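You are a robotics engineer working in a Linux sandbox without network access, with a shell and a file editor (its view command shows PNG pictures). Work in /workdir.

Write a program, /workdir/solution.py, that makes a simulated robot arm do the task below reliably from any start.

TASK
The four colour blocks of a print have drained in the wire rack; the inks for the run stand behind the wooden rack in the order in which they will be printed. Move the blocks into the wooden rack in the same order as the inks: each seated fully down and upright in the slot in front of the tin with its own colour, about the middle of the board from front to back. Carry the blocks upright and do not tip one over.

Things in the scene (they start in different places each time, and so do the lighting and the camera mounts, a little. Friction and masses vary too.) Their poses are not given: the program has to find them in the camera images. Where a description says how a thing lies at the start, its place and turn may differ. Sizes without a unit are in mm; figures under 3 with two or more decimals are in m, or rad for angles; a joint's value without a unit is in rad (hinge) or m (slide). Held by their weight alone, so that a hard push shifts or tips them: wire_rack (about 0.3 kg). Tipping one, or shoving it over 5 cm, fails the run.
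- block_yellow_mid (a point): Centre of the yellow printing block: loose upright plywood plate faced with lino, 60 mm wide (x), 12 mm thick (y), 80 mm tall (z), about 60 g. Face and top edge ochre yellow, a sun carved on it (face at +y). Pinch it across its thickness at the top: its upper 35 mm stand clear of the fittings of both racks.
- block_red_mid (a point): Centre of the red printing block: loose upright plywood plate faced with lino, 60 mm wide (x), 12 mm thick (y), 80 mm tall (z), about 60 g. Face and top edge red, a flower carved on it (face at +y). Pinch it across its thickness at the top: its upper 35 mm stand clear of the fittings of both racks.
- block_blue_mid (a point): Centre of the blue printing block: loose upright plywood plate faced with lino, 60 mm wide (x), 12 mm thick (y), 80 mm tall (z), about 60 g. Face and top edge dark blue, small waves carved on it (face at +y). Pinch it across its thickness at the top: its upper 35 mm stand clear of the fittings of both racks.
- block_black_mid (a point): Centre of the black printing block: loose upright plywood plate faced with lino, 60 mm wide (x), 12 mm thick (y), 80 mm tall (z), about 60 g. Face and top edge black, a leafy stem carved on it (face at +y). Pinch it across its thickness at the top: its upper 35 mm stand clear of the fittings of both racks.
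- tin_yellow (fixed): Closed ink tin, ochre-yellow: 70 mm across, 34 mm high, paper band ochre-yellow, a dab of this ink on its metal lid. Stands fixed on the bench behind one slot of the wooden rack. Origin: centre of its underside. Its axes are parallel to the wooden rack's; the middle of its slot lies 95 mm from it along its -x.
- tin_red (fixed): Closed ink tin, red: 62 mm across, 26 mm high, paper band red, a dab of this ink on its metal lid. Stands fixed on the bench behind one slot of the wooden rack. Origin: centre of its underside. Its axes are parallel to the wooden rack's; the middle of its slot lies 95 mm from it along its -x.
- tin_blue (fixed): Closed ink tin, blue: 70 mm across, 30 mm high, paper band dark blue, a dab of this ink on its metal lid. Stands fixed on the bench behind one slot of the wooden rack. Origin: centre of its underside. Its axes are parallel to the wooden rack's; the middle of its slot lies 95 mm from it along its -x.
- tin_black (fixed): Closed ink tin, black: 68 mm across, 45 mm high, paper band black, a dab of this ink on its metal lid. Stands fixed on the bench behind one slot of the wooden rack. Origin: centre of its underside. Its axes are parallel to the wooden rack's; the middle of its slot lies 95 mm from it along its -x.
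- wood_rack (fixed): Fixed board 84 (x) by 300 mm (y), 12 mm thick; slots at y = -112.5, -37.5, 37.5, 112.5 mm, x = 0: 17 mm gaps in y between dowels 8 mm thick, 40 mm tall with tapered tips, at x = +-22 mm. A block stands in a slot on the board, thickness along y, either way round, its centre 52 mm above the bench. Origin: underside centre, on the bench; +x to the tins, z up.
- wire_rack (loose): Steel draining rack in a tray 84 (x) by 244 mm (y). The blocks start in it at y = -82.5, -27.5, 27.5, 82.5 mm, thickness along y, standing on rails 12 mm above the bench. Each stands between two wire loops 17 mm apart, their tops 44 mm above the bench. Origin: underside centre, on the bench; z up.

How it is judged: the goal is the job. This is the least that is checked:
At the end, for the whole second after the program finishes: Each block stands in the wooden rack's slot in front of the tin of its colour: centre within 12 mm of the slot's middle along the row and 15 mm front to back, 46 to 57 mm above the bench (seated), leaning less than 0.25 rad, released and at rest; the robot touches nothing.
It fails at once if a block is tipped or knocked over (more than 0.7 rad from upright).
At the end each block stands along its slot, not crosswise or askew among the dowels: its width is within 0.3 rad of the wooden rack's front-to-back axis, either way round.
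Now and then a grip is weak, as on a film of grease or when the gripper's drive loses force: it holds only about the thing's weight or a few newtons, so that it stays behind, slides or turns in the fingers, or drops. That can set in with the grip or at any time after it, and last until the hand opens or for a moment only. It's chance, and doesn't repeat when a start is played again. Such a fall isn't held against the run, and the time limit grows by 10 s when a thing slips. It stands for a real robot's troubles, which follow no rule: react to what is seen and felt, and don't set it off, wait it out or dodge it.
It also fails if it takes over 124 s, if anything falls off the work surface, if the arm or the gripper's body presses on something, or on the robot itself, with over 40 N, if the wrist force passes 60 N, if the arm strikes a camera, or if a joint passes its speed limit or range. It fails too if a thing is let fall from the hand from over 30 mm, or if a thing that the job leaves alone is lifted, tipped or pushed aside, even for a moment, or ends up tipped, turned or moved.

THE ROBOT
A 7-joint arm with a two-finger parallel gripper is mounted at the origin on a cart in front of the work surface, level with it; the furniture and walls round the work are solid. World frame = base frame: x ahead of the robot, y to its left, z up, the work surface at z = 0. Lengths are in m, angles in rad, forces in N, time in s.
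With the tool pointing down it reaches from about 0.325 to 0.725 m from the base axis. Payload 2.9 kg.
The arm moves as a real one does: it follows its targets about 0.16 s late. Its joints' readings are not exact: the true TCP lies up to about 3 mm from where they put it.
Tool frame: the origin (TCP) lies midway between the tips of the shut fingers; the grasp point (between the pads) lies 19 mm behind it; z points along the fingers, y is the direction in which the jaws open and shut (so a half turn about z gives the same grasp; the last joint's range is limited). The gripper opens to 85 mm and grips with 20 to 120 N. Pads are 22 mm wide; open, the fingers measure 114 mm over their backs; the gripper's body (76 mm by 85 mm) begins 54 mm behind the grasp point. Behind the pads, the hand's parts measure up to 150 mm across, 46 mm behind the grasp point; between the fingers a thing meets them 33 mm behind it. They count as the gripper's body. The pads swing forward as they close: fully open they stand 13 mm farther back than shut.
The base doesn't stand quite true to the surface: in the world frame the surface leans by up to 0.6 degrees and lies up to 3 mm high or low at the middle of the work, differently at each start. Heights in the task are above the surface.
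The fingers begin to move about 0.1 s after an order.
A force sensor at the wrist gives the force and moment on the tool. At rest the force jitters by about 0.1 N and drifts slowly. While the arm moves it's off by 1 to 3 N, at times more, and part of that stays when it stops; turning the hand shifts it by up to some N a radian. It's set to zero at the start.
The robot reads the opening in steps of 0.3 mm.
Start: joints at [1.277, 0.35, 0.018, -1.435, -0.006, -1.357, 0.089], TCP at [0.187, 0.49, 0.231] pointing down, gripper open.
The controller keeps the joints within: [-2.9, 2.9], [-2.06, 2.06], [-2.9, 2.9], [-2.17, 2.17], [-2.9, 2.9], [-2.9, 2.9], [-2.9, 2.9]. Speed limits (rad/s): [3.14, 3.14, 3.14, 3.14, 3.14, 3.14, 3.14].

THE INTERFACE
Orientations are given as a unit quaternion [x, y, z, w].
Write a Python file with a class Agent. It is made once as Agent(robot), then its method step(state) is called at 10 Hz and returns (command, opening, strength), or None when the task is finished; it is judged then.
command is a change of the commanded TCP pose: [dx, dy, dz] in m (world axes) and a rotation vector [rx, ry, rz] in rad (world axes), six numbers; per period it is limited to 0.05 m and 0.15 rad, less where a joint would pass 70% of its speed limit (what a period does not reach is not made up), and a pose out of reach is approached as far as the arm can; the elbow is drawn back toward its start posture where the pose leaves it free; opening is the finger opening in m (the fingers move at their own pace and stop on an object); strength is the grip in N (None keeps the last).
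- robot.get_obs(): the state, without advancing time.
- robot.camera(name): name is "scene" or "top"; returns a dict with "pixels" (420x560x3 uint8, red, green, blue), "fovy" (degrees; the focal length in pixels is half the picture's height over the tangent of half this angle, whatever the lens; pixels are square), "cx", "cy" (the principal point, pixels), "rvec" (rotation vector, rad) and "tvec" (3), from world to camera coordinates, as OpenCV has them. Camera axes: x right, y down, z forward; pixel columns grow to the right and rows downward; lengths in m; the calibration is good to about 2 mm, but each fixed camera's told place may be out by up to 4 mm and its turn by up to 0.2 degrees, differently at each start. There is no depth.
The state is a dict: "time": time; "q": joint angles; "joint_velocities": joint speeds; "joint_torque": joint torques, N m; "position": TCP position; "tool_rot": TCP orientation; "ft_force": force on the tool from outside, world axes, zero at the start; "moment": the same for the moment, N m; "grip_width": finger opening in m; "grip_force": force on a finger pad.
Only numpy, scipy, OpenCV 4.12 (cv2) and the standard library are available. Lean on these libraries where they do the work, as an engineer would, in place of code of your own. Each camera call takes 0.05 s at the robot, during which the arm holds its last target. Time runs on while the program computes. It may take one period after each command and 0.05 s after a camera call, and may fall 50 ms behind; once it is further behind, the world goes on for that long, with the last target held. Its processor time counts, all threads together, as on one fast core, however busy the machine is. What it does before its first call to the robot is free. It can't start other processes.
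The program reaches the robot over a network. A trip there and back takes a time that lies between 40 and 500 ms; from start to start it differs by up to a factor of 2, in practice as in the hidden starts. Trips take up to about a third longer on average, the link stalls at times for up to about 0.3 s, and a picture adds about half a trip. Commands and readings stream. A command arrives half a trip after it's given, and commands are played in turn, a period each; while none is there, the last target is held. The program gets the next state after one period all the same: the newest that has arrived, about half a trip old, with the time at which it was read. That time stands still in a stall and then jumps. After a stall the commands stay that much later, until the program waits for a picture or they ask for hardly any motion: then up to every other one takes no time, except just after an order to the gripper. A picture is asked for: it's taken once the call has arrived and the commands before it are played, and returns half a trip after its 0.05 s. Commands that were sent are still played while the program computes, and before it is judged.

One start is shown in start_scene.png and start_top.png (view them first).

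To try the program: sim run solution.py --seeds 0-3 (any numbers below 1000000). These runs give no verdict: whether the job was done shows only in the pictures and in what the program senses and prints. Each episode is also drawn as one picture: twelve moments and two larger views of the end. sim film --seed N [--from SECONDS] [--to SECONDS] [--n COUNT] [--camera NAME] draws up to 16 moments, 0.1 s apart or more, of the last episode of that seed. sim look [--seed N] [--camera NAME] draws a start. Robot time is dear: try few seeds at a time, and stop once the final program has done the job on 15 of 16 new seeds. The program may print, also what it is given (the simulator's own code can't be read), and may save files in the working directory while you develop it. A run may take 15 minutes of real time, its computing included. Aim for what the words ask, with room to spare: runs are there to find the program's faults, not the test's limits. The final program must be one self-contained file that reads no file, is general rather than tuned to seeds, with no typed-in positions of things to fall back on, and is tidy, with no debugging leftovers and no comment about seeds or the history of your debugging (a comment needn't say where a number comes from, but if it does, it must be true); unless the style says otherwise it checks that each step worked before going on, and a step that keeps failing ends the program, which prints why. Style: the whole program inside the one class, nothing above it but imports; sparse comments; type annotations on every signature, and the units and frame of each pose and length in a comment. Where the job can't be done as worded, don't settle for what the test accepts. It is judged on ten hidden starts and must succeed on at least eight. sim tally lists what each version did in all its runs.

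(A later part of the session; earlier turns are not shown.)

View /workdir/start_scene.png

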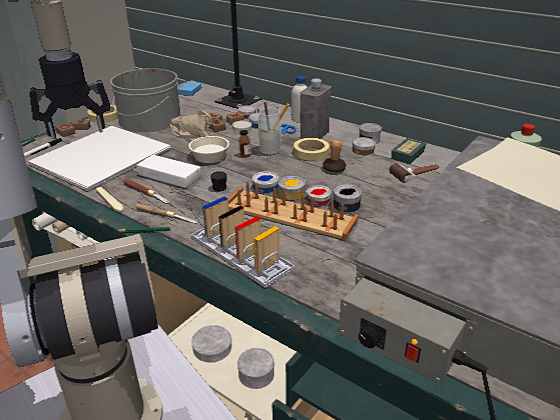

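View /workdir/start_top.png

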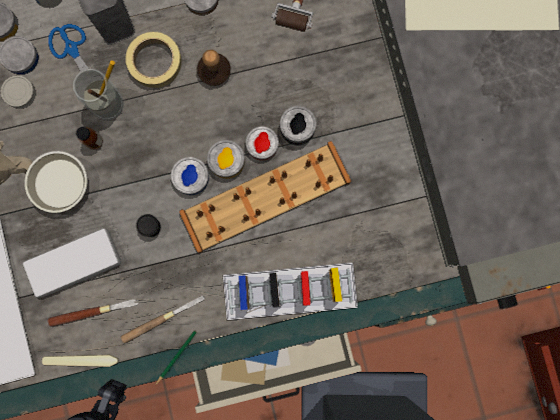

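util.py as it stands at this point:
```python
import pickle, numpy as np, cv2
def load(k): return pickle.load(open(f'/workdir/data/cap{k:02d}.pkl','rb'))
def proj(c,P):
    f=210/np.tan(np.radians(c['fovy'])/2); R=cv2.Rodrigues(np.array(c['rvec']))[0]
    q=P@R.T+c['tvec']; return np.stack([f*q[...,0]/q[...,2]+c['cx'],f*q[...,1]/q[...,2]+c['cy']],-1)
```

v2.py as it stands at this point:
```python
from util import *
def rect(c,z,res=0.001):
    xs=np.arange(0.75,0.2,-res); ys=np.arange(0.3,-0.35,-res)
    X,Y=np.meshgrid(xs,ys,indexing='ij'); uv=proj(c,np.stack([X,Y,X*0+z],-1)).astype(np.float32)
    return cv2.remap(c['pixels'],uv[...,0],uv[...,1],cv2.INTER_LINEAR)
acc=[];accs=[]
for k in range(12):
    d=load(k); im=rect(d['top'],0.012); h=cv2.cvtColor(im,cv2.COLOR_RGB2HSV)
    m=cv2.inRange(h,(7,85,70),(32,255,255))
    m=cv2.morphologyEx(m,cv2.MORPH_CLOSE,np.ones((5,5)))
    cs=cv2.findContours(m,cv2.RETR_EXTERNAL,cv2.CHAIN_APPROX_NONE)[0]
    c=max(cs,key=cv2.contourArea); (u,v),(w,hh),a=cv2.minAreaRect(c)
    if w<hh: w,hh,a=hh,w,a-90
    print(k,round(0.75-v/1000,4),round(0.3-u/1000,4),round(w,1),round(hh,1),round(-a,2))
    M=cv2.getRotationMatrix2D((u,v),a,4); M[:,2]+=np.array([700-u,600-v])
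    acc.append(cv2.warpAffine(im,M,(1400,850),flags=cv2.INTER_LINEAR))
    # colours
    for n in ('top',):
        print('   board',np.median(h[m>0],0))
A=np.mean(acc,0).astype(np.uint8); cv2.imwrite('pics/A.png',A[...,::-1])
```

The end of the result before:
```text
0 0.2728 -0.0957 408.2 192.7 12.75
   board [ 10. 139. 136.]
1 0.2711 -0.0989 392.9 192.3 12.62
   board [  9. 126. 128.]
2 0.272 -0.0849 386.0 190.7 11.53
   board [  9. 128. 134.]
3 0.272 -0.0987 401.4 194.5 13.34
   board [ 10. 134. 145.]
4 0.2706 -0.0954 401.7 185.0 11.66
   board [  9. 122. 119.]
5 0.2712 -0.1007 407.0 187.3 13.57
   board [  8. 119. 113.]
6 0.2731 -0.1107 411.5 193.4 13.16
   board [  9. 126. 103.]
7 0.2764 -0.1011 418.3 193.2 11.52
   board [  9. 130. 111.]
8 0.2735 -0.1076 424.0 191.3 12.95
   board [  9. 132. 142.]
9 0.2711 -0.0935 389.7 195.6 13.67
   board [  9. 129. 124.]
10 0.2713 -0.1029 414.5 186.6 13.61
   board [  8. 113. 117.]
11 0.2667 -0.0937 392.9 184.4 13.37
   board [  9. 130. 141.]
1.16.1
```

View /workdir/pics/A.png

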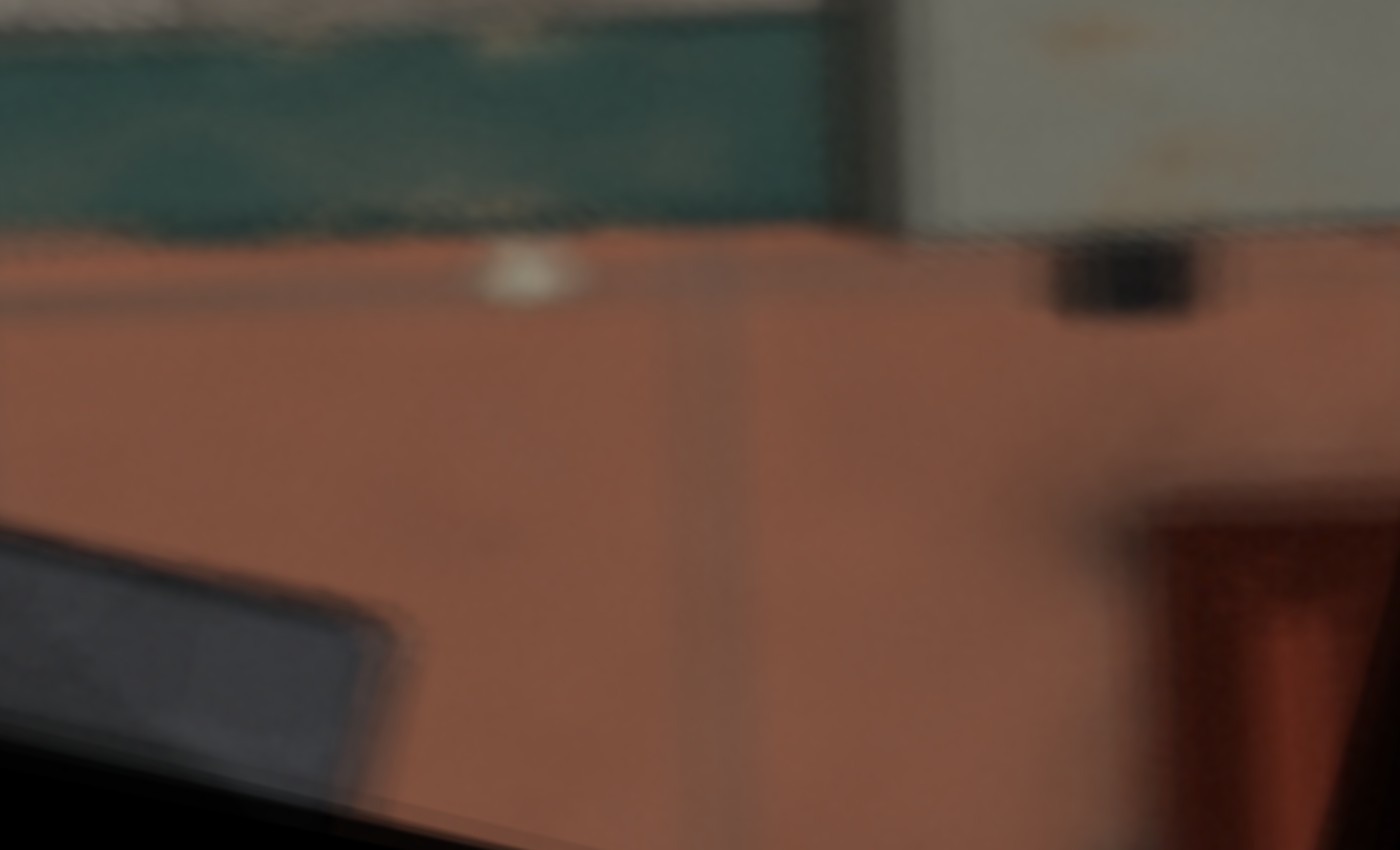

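```bash
cd /workdir; sed -i 's/c=max(cs,key=cv2.contourArea)/c=min(cs,key=lambda c:np.abs(np.sort(cv2.minAreaRect(c)[1])-[84,300]).sum())/' v2.py; python3 v2.py
```

View /workdir/pics/A.png

```text
0 0.605 0.1864 308.0 89.1 28.84
   board [ 10. 139. 136.]
1 0.574 0.2073 241.6 88.5 23.84
   board [  9. 126. 128.]
2 0.5617 0.1903 253.0 89.0 15.91
   board [  9. 128. 134.]
3 0.5933 0.1626 314.7 88.9 17.13
   board [ 10. 134. 145.]
4 0.5881 0.1786 279.8 88.3 16.76
   board [  9. 122. 119.]
5 0.5936 0.1752 296.0 88.3 19.64
   board [  8. 119. 113.]
6 0.593 0.195 259.3 89.1 21.04
   board [  9. 126. 103.]
7 0.5956 0.1875 268.6 88.2 19.16
   board [  9. 130. 111.]
8 0.6033 0.1859 267.4 89.2 17.61
   board [  9. 132. 142.]
9 0.6076 0.196 275.9 89.0 26.45
   board [  9. 129. 124.]
10 0.6034 0.2395 179.8 89.0 26.92
   board [  8. 113. 117.]
11 0.5539 0.1896 255.9 88.7 16.42
   board [  9. 130. 141.]
```

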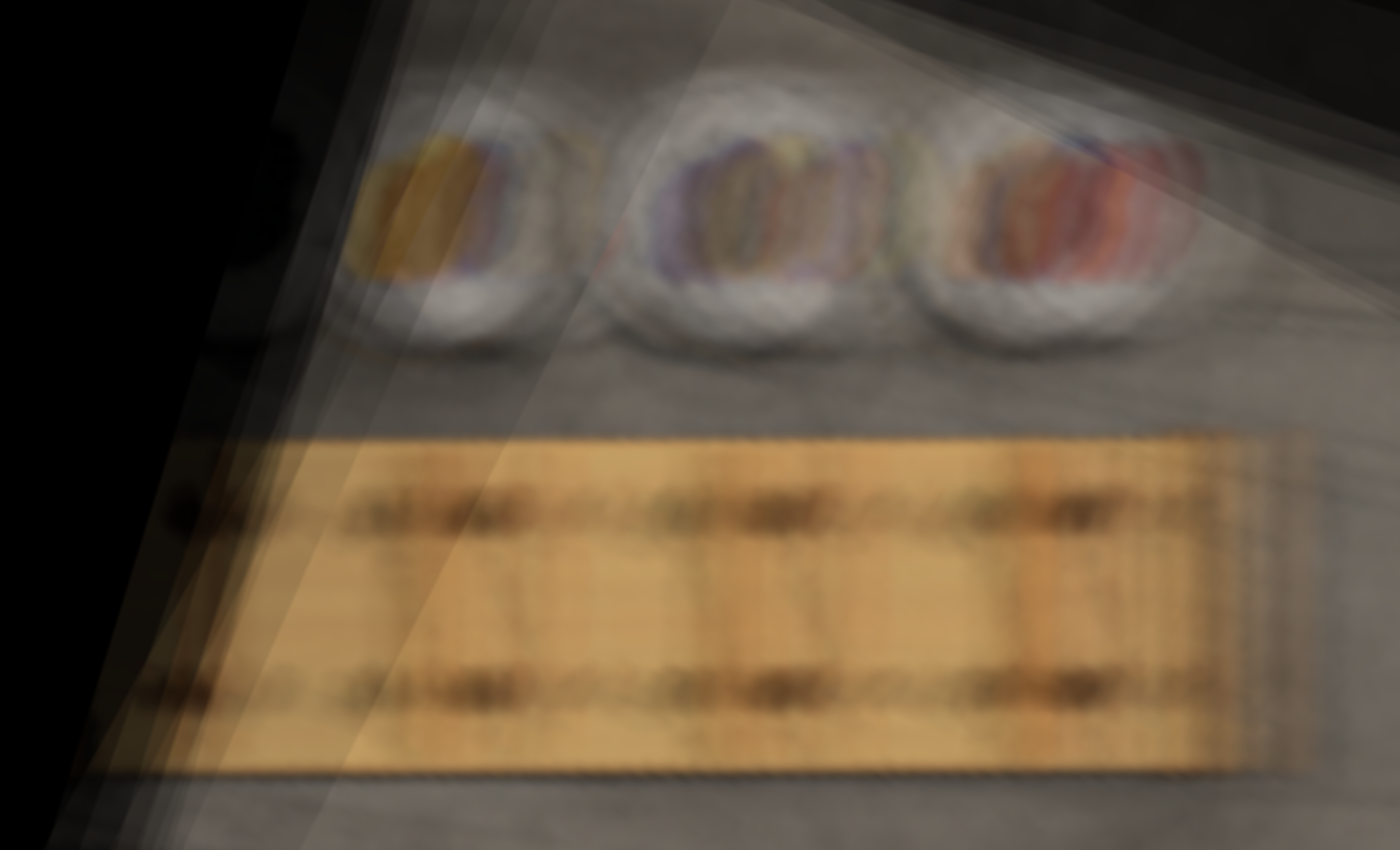

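```bash
cd /workdir; sed -i 's/np.arange(0.3,-0.35/np.arange(0.6,-0.15/; s/0.3-u/0.6-u/; s/np.arange(0.75,0.2/np.arange(0.85,0.2/; s/0.75-v/0.85-v/' v2.py; python3 v2.py | grep -v board
```

View /workdir/pics/A.png

```text
0 0.6007 0.1925 322.9 89.6 29.05
1 0.557 0.2437 321.8 88.5 24.17
2 0.5516 0.2243 323.6 89.8 16.22
3 0.5919 0.1666 323.2 89.5 17.24
4 0.5811 0.1987 322.3 89.1 16.93
5 0.5888 0.1873 322.1 89.1 19.67
6 0.5809 0.2248 323.5 89.3 21.29
7 0.5864 0.2131 322.9 88.6 19.19
8 0.5942 0.2122 322.8 89.8 17.96
9 0.5965 0.217 323.2 89.0 26.65
10 0.571 0.3035 323.2 89.4 26.81
11 0.5441 0.2213 322.1 88.9 16.58
```

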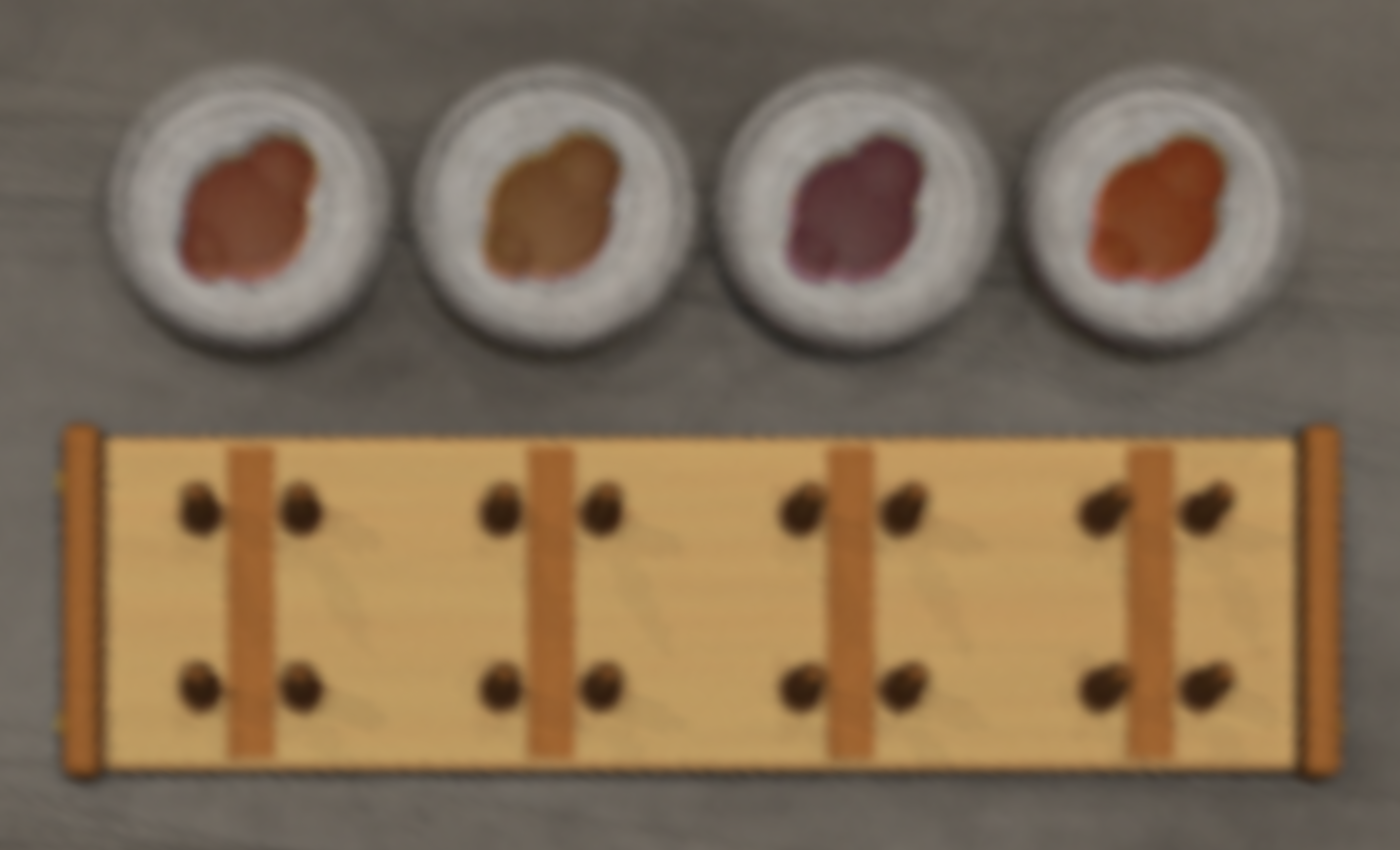

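```bash
cd /workdir; cat > vis.py <<'E'
import itertools
import cv2, numpy as np
from scipy.optimize import differential_evolution, linear_sum_assignment
from scipy.spatial.transform import Rotation
class V:
    INKS=("yellow","red","blue","black")
    SLOTS=np.array([0.1125,0.0375,-0.0375,-0.1125])
    HALF=np.array([0.030,0.006,0.040])
    def view(s,c):
        f=c['pixels'].shape[0]/2/np.tan(np.radians(c['fovy'])/2)
        R=Rotation.from_rotvec(c['rvec']).as_matrix()
        K=np.array([[f,0,c['cx']],[0,f,c['cy']],[0,0,1]])
        return dict(rgb=c['pixels'],soft=cv2.GaussianBlur(np.sqrt(c['pixels'].astype(np.float32)),(0,0),0.5),KR=K@R,eye=-R.T@c['tvec'])
    def proj(s,v,P):
        q=(P-v['eye'])@v['KR'].T
        return q[...,:2]/q[...,2:]
    def onplane(s,v,uv,z):
        r=np.c_[uv,np.ones(len(uv))]@np.linalg.inv(v['KR']).T
        return v['eye']+r*((z-v['eye'][2])/r[:,2:])
    def sample(s,im,uv):
        m=uv.reshape(len(uv),-1,2).astype(np.float32)
        return cv2.remap(im,m,None,cv2.INTER_LINEAR,borderMode=cv2.BORDER_REPLICATE).reshape(*uv.shape[:-1],-1)
    def masks(s,rgb):
        h,sa,v=cv2.split(cv2.cvtColor(rgb,cv2.COLOR_RGB2HSV))
        return dict(yellow=(h>15)&(h<36)&(sa>165)&(v>90),red=((h<6)|(h>172))&(sa>140)&(v>60),blue=(h>104)&(h<128)&(sa>90)&(v>40),black=(v<0.62*np.median(v))&(sa<110))
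    def blobs(s,v,mask,z):
        out=[]
        for c in cv2.findContours(mask.astype(np.uint8),cv2.RETR_LIST,cv2.CHAIN_APPROX_NONE)[0]:
            if len(c)<30: continue
            (x,y),(w,h),a=cv2.minAreaRect((1000*s.onplane(v,c[:,0],z)[:,:2]).astype(np.float32))
            if w<h: w,h,a=h,w,a+90
            out.append((x/1000,y/1000,np.radians(a),w/1000,h/1000))
        return np.array(out).reshape(-1,5)
    def score(s,v,edges,P,R):
        ends=s.proj(v,np.einsum('nij,ekj->neki',R,edges)+P[:,None,None])
        d=ends[:,:,1]-ends[:,:,0]; L=np.linalg.norm(d,axis=-1,keepdims=True)
        n=d[...,::-1]*[0.7,-0.7]/(L+1e-9)
        pts=ends[:,:,None,0]+np.linspace(.1,.9,8)[:,None]*d[:,:,None]
        step=(s.sample(v['soft'],pts+n[:,:,None])-s.sample(v['soft'],pts-n[:,:,None])).mean(2)
        c=np.linalg.norm(step,axis=-1)
        w=L[...,0].mean(0)
        return (c/(c+3.0))@w/w.sum()
    def fit(s,views,model,p,R,span):
        span=np.array(span); free=span>0
        edges=[model(R.T@(v['eye']-p)) for v in views]
        def poses(x):
            d=np.zeros((x.shape[1],6)); d[:,free]=x.T*span[free]
            return p+d[:,:3]@R.T, R@Rotation.from_rotvec(d[:,3:]).as_matrix()
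        def cost(x): return -np.mean([s.score(v,e,*poses(x)) for v,e in zip(views,edges)],0)
        r=differential_evolution(cost,[(-1,1)]*free.sum(),popsize=16,maxiter=40,tol=0.002,strategy='randtobest1bin',polish=False,vectorized=True,updating='deferred',rng=0)
        P,Q=poses(r.x[:,None]); return P[0],Q[0],-r.fun
    def rack_edges(s,eye):
        E=[[(x,y-0.0375,.012),(x,y+0.0375,.012)] for x in(-.042,.042) for y in s.SLOTS]
        E+=[[(-.038,y+d,.012),(.038,y+d,.012)] for y in s.SLOTS for d in(-.006,.006)]
        side=np.cross(eye,(0,0,1)); side*=.004/np.linalg.norm(side)
        E+=[np.array([(x,y+d,.014),(x,y+d,.044)])+k*side for x in(-.022,.022) for y in s.SLOTS for d in(-.0125,.0125) for k in(-1,1)]
        return np.array(E)
    def block_edges(s,eye):
        E=[]
        for ax in range(3):
            o=[a for a in range(3) if a!=ax]
            for sg in itertools.product((-1,1),repeat=2):
                if (eye[o]*sg>s.HALF[o]).any():
                    e=np.array([-s.HALF,s.HALF]); e[:,o]=s.HALF[o]*sg; E.append(e)
        return np.array(E)
def Rz(a): return Rotation.from_rotvec([0,0,a]).as_matrix()
def yaw(R): return np.degrees(np.arctan2(R[1,0],R[0,0]))
def draw(s,v,items,box,k=5):
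    x0,y0,x1,y1=box
    im=cv2.resize(v['rgb'][y0:y1,x0:x1],None,fx=k,fy=k,interpolation=cv2.INTER_NEAREST)
    for model,p,R in items:
        for e in model(R.T@(v['eye']-p)):
            u=((s.proj(v,e@R.T+p)-[x0,y0]+.5)*k-.5).round().astype(int); cv2.line(im,tuple(map(int,u[0])),tuple(map(int,u[1])),(0,255,0),1)
    return im
E
cat > v3.py <<'E'
from util import load
from vis import *
import time
np.set_printoptions(precision=1,suppress=True,linewidth=150)
s=V();ims=[]
for k in range(12):
    d=load(k); t=s.view(d['top']); sc=s.view(d['scene']); t0=time.time()
    m=cv2.morphologyEx(cv2.inRange(cv2.cvtColor(t['rgb'],cv2.COLOR_RGB2HSV),(7,85,70),(32,255,255)),cv2.MORPH_CLOSE,np.ones((3,3)))
    b=s.blobs(t,m,.012); b=b[np.argmin(np.abs(b[:,3:]-[.32,.086]).sum(1))]
    a=(b[2])%np.pi-np.pi/2
    p,R,q=s.fit([t],s.rack_edges,np.array([b[0],b[1],0]),Rz(a),[.005,.005,0,0,0,.03])
    p2,R2,q2=s.fit([sc],s.rack_edges,p,R,[.016,.012,0,0,0,.01])
    print(k,p*1000,round(yaw(R),2),'%.2f'%q,'| scene',(p2-p)@R*1000,round(yaw(R2)-yaw(R),2),'%.2f'%q2,'%.2fs'%(time.time()-t0))
    it=[(s.rack_edges,p,R)];it2=[(s.rack_edges,p2,R2)]
    for ink,m in s.masks(t['rgb']).items():
        b=s.blobs(t,m,.092); e=np.abs(b[:,3]-.06)+np.maximum(0,np.abs(b[:,4]-.016)-.007)*2; o=np.argsort(e); b=b[o[0]]
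        pb,Rb,qb=s.fit([t],s.block_edges,np.array([b[0],b[1],.052]),Rz((b[2]+np.pi/2)%np.pi-np.pi/2),[.006,.008,0,0,0,.15])
        pc,Rc,qc=s.fit([sc],s.block_edges,pb+p2-p,Rb,[.008,.006,0,0,0,.1])
        print('    %-7s'%ink,b[3:]*1000,e[o[:2]]*1000,pb[:2]*1000,'%.1f %.2f'%(yaw(Rb),qb),(pc-pb-p2+p)[:3]@R*1000,'%.1f %.2f'%(yaw(Rc),qc))
        it.append((s.block_edges,pb,Rb));it2.append((s.block_edges,pc,Rc))
    ims.append(np.hstack([draw(s,t,it,(190,130,430,330),4),draw(s,sc,it2,(170,150,400,310),5)]))
cv2.imwrite('pics/A.png',np.vstack([ims[7],ims[11]])[...,::-1])
E
python3 v3.py
```

View /workdir/pics/A.png

```text
0 [600.7 192.2   0. ] 29.07 0.46 | scene [-1.2 -7.1  0. ] -0.22 0.49 0.17s
    yellow  [59.1 13.2] [ 0.9 23.4] [403.7 305.8] 6.0 0.67 [2.9 1.1 0. ] 2.1 0.48
    red     [58.8 11.5] [ 1.2 36.1] [401. 251.] 5.1 0.66 [ 1.2 -0.5  0. ] 0.5 0.52
    blue    [59.2 17. ] [ 0.8 36.2] [416.5 140.9] 4.8 0.65 [1. 1. 0.] 3.0 0.54
    black   [59.6 12.8] [0.4 0.5] [ 211.1 -196.1] 22.5 0.17 [-6.   4.3  0. ] 16.8 0.24
1 [556.7 243.3   0. ] 24.14 0.48 | scene [-4.5  1.3  0. ] -0.08 0.53 0.15s
    yellow  [58.7 12.5] [ 1.3 25.2] [403.  218.2] 37.6 0.60 [-3.3 -2.7  0. ] 36.5 0.49
    red     [58.7 15.4] [ 1.3 14.4] [438.3 175.2] 39.1 0.64 [-3.6 -0.9  0. ] 38.7 0.47
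    blue    [59.9 12.4] [0.1 0.4] [365.8 260.9] 37.3 0.54 [-4.  -4.9  0. ] 36.1 0.44
    black   [59.9 15.5] [0.1 0.4] [168.2 702.5] -80.0 0.16 [2.6 2.2 0. ] -74.4 0.15
2 [551.  224.5   0. ] 16.09 0.40 | scene [1.8 3.4 0. ] 0.04 0.46 0.13s
    yellow  [58.2 12.8] [ 1.8 28.2] [398.6 227.5] 10.9 0.69 [0.2 1.2 0. ] 8.7 0.44
    red     [59.1 18.1] [ 0.9 33.4] [418.7 119.6] 12.1 0.64 [-0.   0.8  0. ] 10.7 0.46
    blue    [59.3 12.5] [ 0.7 16.7] [375.6 278.7] 12.8 0.52 [2.5 2.9 0. ] 9.3 0.44
    black   [59.7 20.2] [0.3 1.2] [857.1 748.7] -37.3 0.21 [-3.8 -4.9  0. ] -33.5 0.30
3 [591.3 166.3   0. ] 17.21 0.49 | scene [-6.5  3.1  0. ] -0.23 0.52 0.16s
    yellow  [59.6 12.3] [ 0.4 26.6] [398.  223.5] 38.3 0.71 [2.3 0.5 0. ] 39.4 0.52
    red     [58.8 15.7] [ 1.2 35.2] [428.4 177.5] 40.2 0.63 [ 0.2 -0.9  0. ] 41.2 0.49
    blue    [59.  12.4] [ 1.  24.2] [357.3 261.7] 38.7 0.56 [ 1.6 -0.8  0. ] 39.3 0.46
    black   [60.4 23.3] [1.1 1.3] [913.9 678.1] 84.4 0.18 [-1.8 -5.6  0. ] 86.0 0.28
4 [581.  198.7   0. ] 16.9 0.42 | scene [2.7 1.4 0. ] 0.42 0.50 0.23s
    yellow  [58.6 11.9] [ 1.4 30.3] [391.1 250.4] 32.7 0.68 [1.1 1.6 0. ] 34.4 0.53
    red     [58.1 16.1] [1.9 4.7] [449.2 156.2] 32.7 0.69 [2.1 1.6 0. ] 34.6 0.51
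    blue    [59.2 14.1] [ 0.8 25.2] [423.9 205.3] 33.4 0.59 [2.  2.1 0. ] 34.5 0.49
    black   [59.6 13.8] [0.4 1.2] [769.6 454.2] -62.4 0.27 [-2.8 -1.8  0. ] -58.1 0.18
5 [588.4 187.3   0. ] 19.84 0.43 | scene [-2.2 -1.9  0. ] -0.43 0.51 0.16s
    yellow  [58.7 12.6] [ 1.3 27.4] [439.7 225.6] 15.7 0.63 [ 0.9 -0.1  0. ] 14.0 0.52
    red     [58.6 13.7] [ 1.4 30.6] [453.5 173. ] 18.0 0.67 [-2.1 -1.   0. ] 17.6 0.57
    blue    [58.9 19. ] [1.1 4.5] [469.6 121.4] 15.4 0.65 [0.3 0.3 0. ] 14.0 0.54
    black   [58.8 22. ] [1.2 3.2] [480.9  67.2] 13.8 0.67 [-3.  -1.1  0. ] 16.1 0.53
6 [580.5 224.4   0. ] 21.29 0.39 | scene [4.7 5.3 0. ] 0.06 0.47 0.15s
    yellow  [58.1 11.7] [ 1.9 24.7] [453.5  79.4] 2.1 0.56 [3. 1. 0.] 0.5 0.50
    red     [58.1 11.4] [ 1.9 37.5] [452.5 133.5] 2.0 0.60 [1.8 0.3 0. ] -1.0 0.48
    blue    [58.  19.9] [ 2.  12.4] [463.1  22.9] 1.0 0.60 [1.7 0.4 0. ] -0.7 0.49
    black   [60.  23.7] [1.5 2. ] [851.1 745. ] -45.2 0.23 [-5.9 -1.   0. ] -39.5 0.37
7 [585.7 212.8   0. ] 19.23 0.44 | scene [-4.3  0.2  0. ] -0.43 0.53 0.16s
    yellow  [58.3 11.8] [ 1.7 26.6] [515.9  36. ] 29.3 0.65 [-1.  -1.3  0. ] 31.0 0.46
    red     [58.7 14.5] [ 1.3 22.4] [462.4 131.4] 30.4 0.69 [0.5 0.2 0. ] 31.6 0.46
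    blue    [58.5 16.1] [ 1.5 23.2] [427.6 173.7] 32.3 0.66 [-1.2  0.1  0. ] 30.9 0.46
    black   [61.8  9.5] [1.8 1.9] [223.6 239.3] -76.7 0.49 [6.3 2.9 0. ] -73.6 0.23
8 [593.9 211.7   0. ] 18.1 0.37 | scene [5.3 2.2 0. ] -0.02 0.42 0.17s
    yellow  [58.3 15.5] [ 1.7 24.4] [421.3 152.7] 33.6 0.59 [1.1 1.5 0. ] 35.1 0.43
    red     [58.6 16.5] [ 1.4 10.9] [451.6 106.1] 35.8 0.63 [1.9 1.8 0. ] 37.3 0.44
    blue    [58.3 21.3] [1.7 9.4] [488.1  64.2] 36.0 0.64 [-0.6  0.8  0. ] 37.5 0.46
    black   [63.   9.6] [3.  5.6] [216.1 238. ] -76.1 0.50 [-0.4 -6.3  0. ] -77.3 0.22
9 [596.2 216.2   0. ] 26.53 0.43 | scene [-3.9  5.8  0. ] 0.08 0.51 0.14s
    yellow  [59.6 14.3] [ 0.4 29.9] [445.7 228.9] 29.3 0.63 [0.7 0.5 0. ] 28.0 0.51
    red     [59.1 14.4] [ 0.9 22. ] [527.6  84.6] 31.1 0.67 [0.9 0.4 0. ] 30.9 0.51
    blue    [60.6 22.8] [0.6 0.8] [271.5 273.2] -74.7 0.32 [-0.3  8.1  0. ] -75.6 0.23
    black   [62.1 23. ] [2.1 2.5] [862.3 751.1] -48.6 0.21 [1.7 7.6 0. ] -44.3 0.29
10 [570.7 302.6   0. ] 26.82 0.44 | scene [ 2.9 -0.8  0. ] -0.16 0.49 0.16s
    yellow  [58.5 11.6] [ 1.5 24.3] [421.  264.6] 15.4 0.61 [0.9 0.8 0. ] 15.3 0.49
    red     [59.6 12.4] [ 0.4 37.1] [413.2 318.9] 15.6 0.59 [1.6 1.  0. ] 14.6 0.46
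    blue    [59.4 17.6] [0.6 8.8] [449.9 157.7] 17.0 0.66 [1.7 1.3 0. ] 15.8 0.47
    black   [58.8 15.8] [1.2 2.6] [436.4 210.5] 14.5 0.65 [0.6 0.5 0. ] 12.5 0.46
11 [543.1 221.6   0. ] 16.32 0.51 | scene [-4.1 -3.2  0. ] -0.41 0.42 0.15s
    yellow  [59.1 12.6] [ 0.9 25.5] [414.7 230.8] 17.5 0.69 [ 0.8 -0.2  0. ] 15.4 0.48
    red     [58.7 15.5] [ 1.3 16.3] [431.5 179.3] 17.4 0.64 [-1.5 -1.5  0. ] 17.3 0.46
    blue    [59.2 19. ] [ 0.8 12.2] [451.1 127.3] 18.2 0.60 [1.1 0.7 0. ] 19.5 0.48
    black   [61.4 22.7] [1.4 1.8] [784.7 697.1] -42.6 0.25 [ 8.3 -2.2  0. ] -46.0 0.28
```

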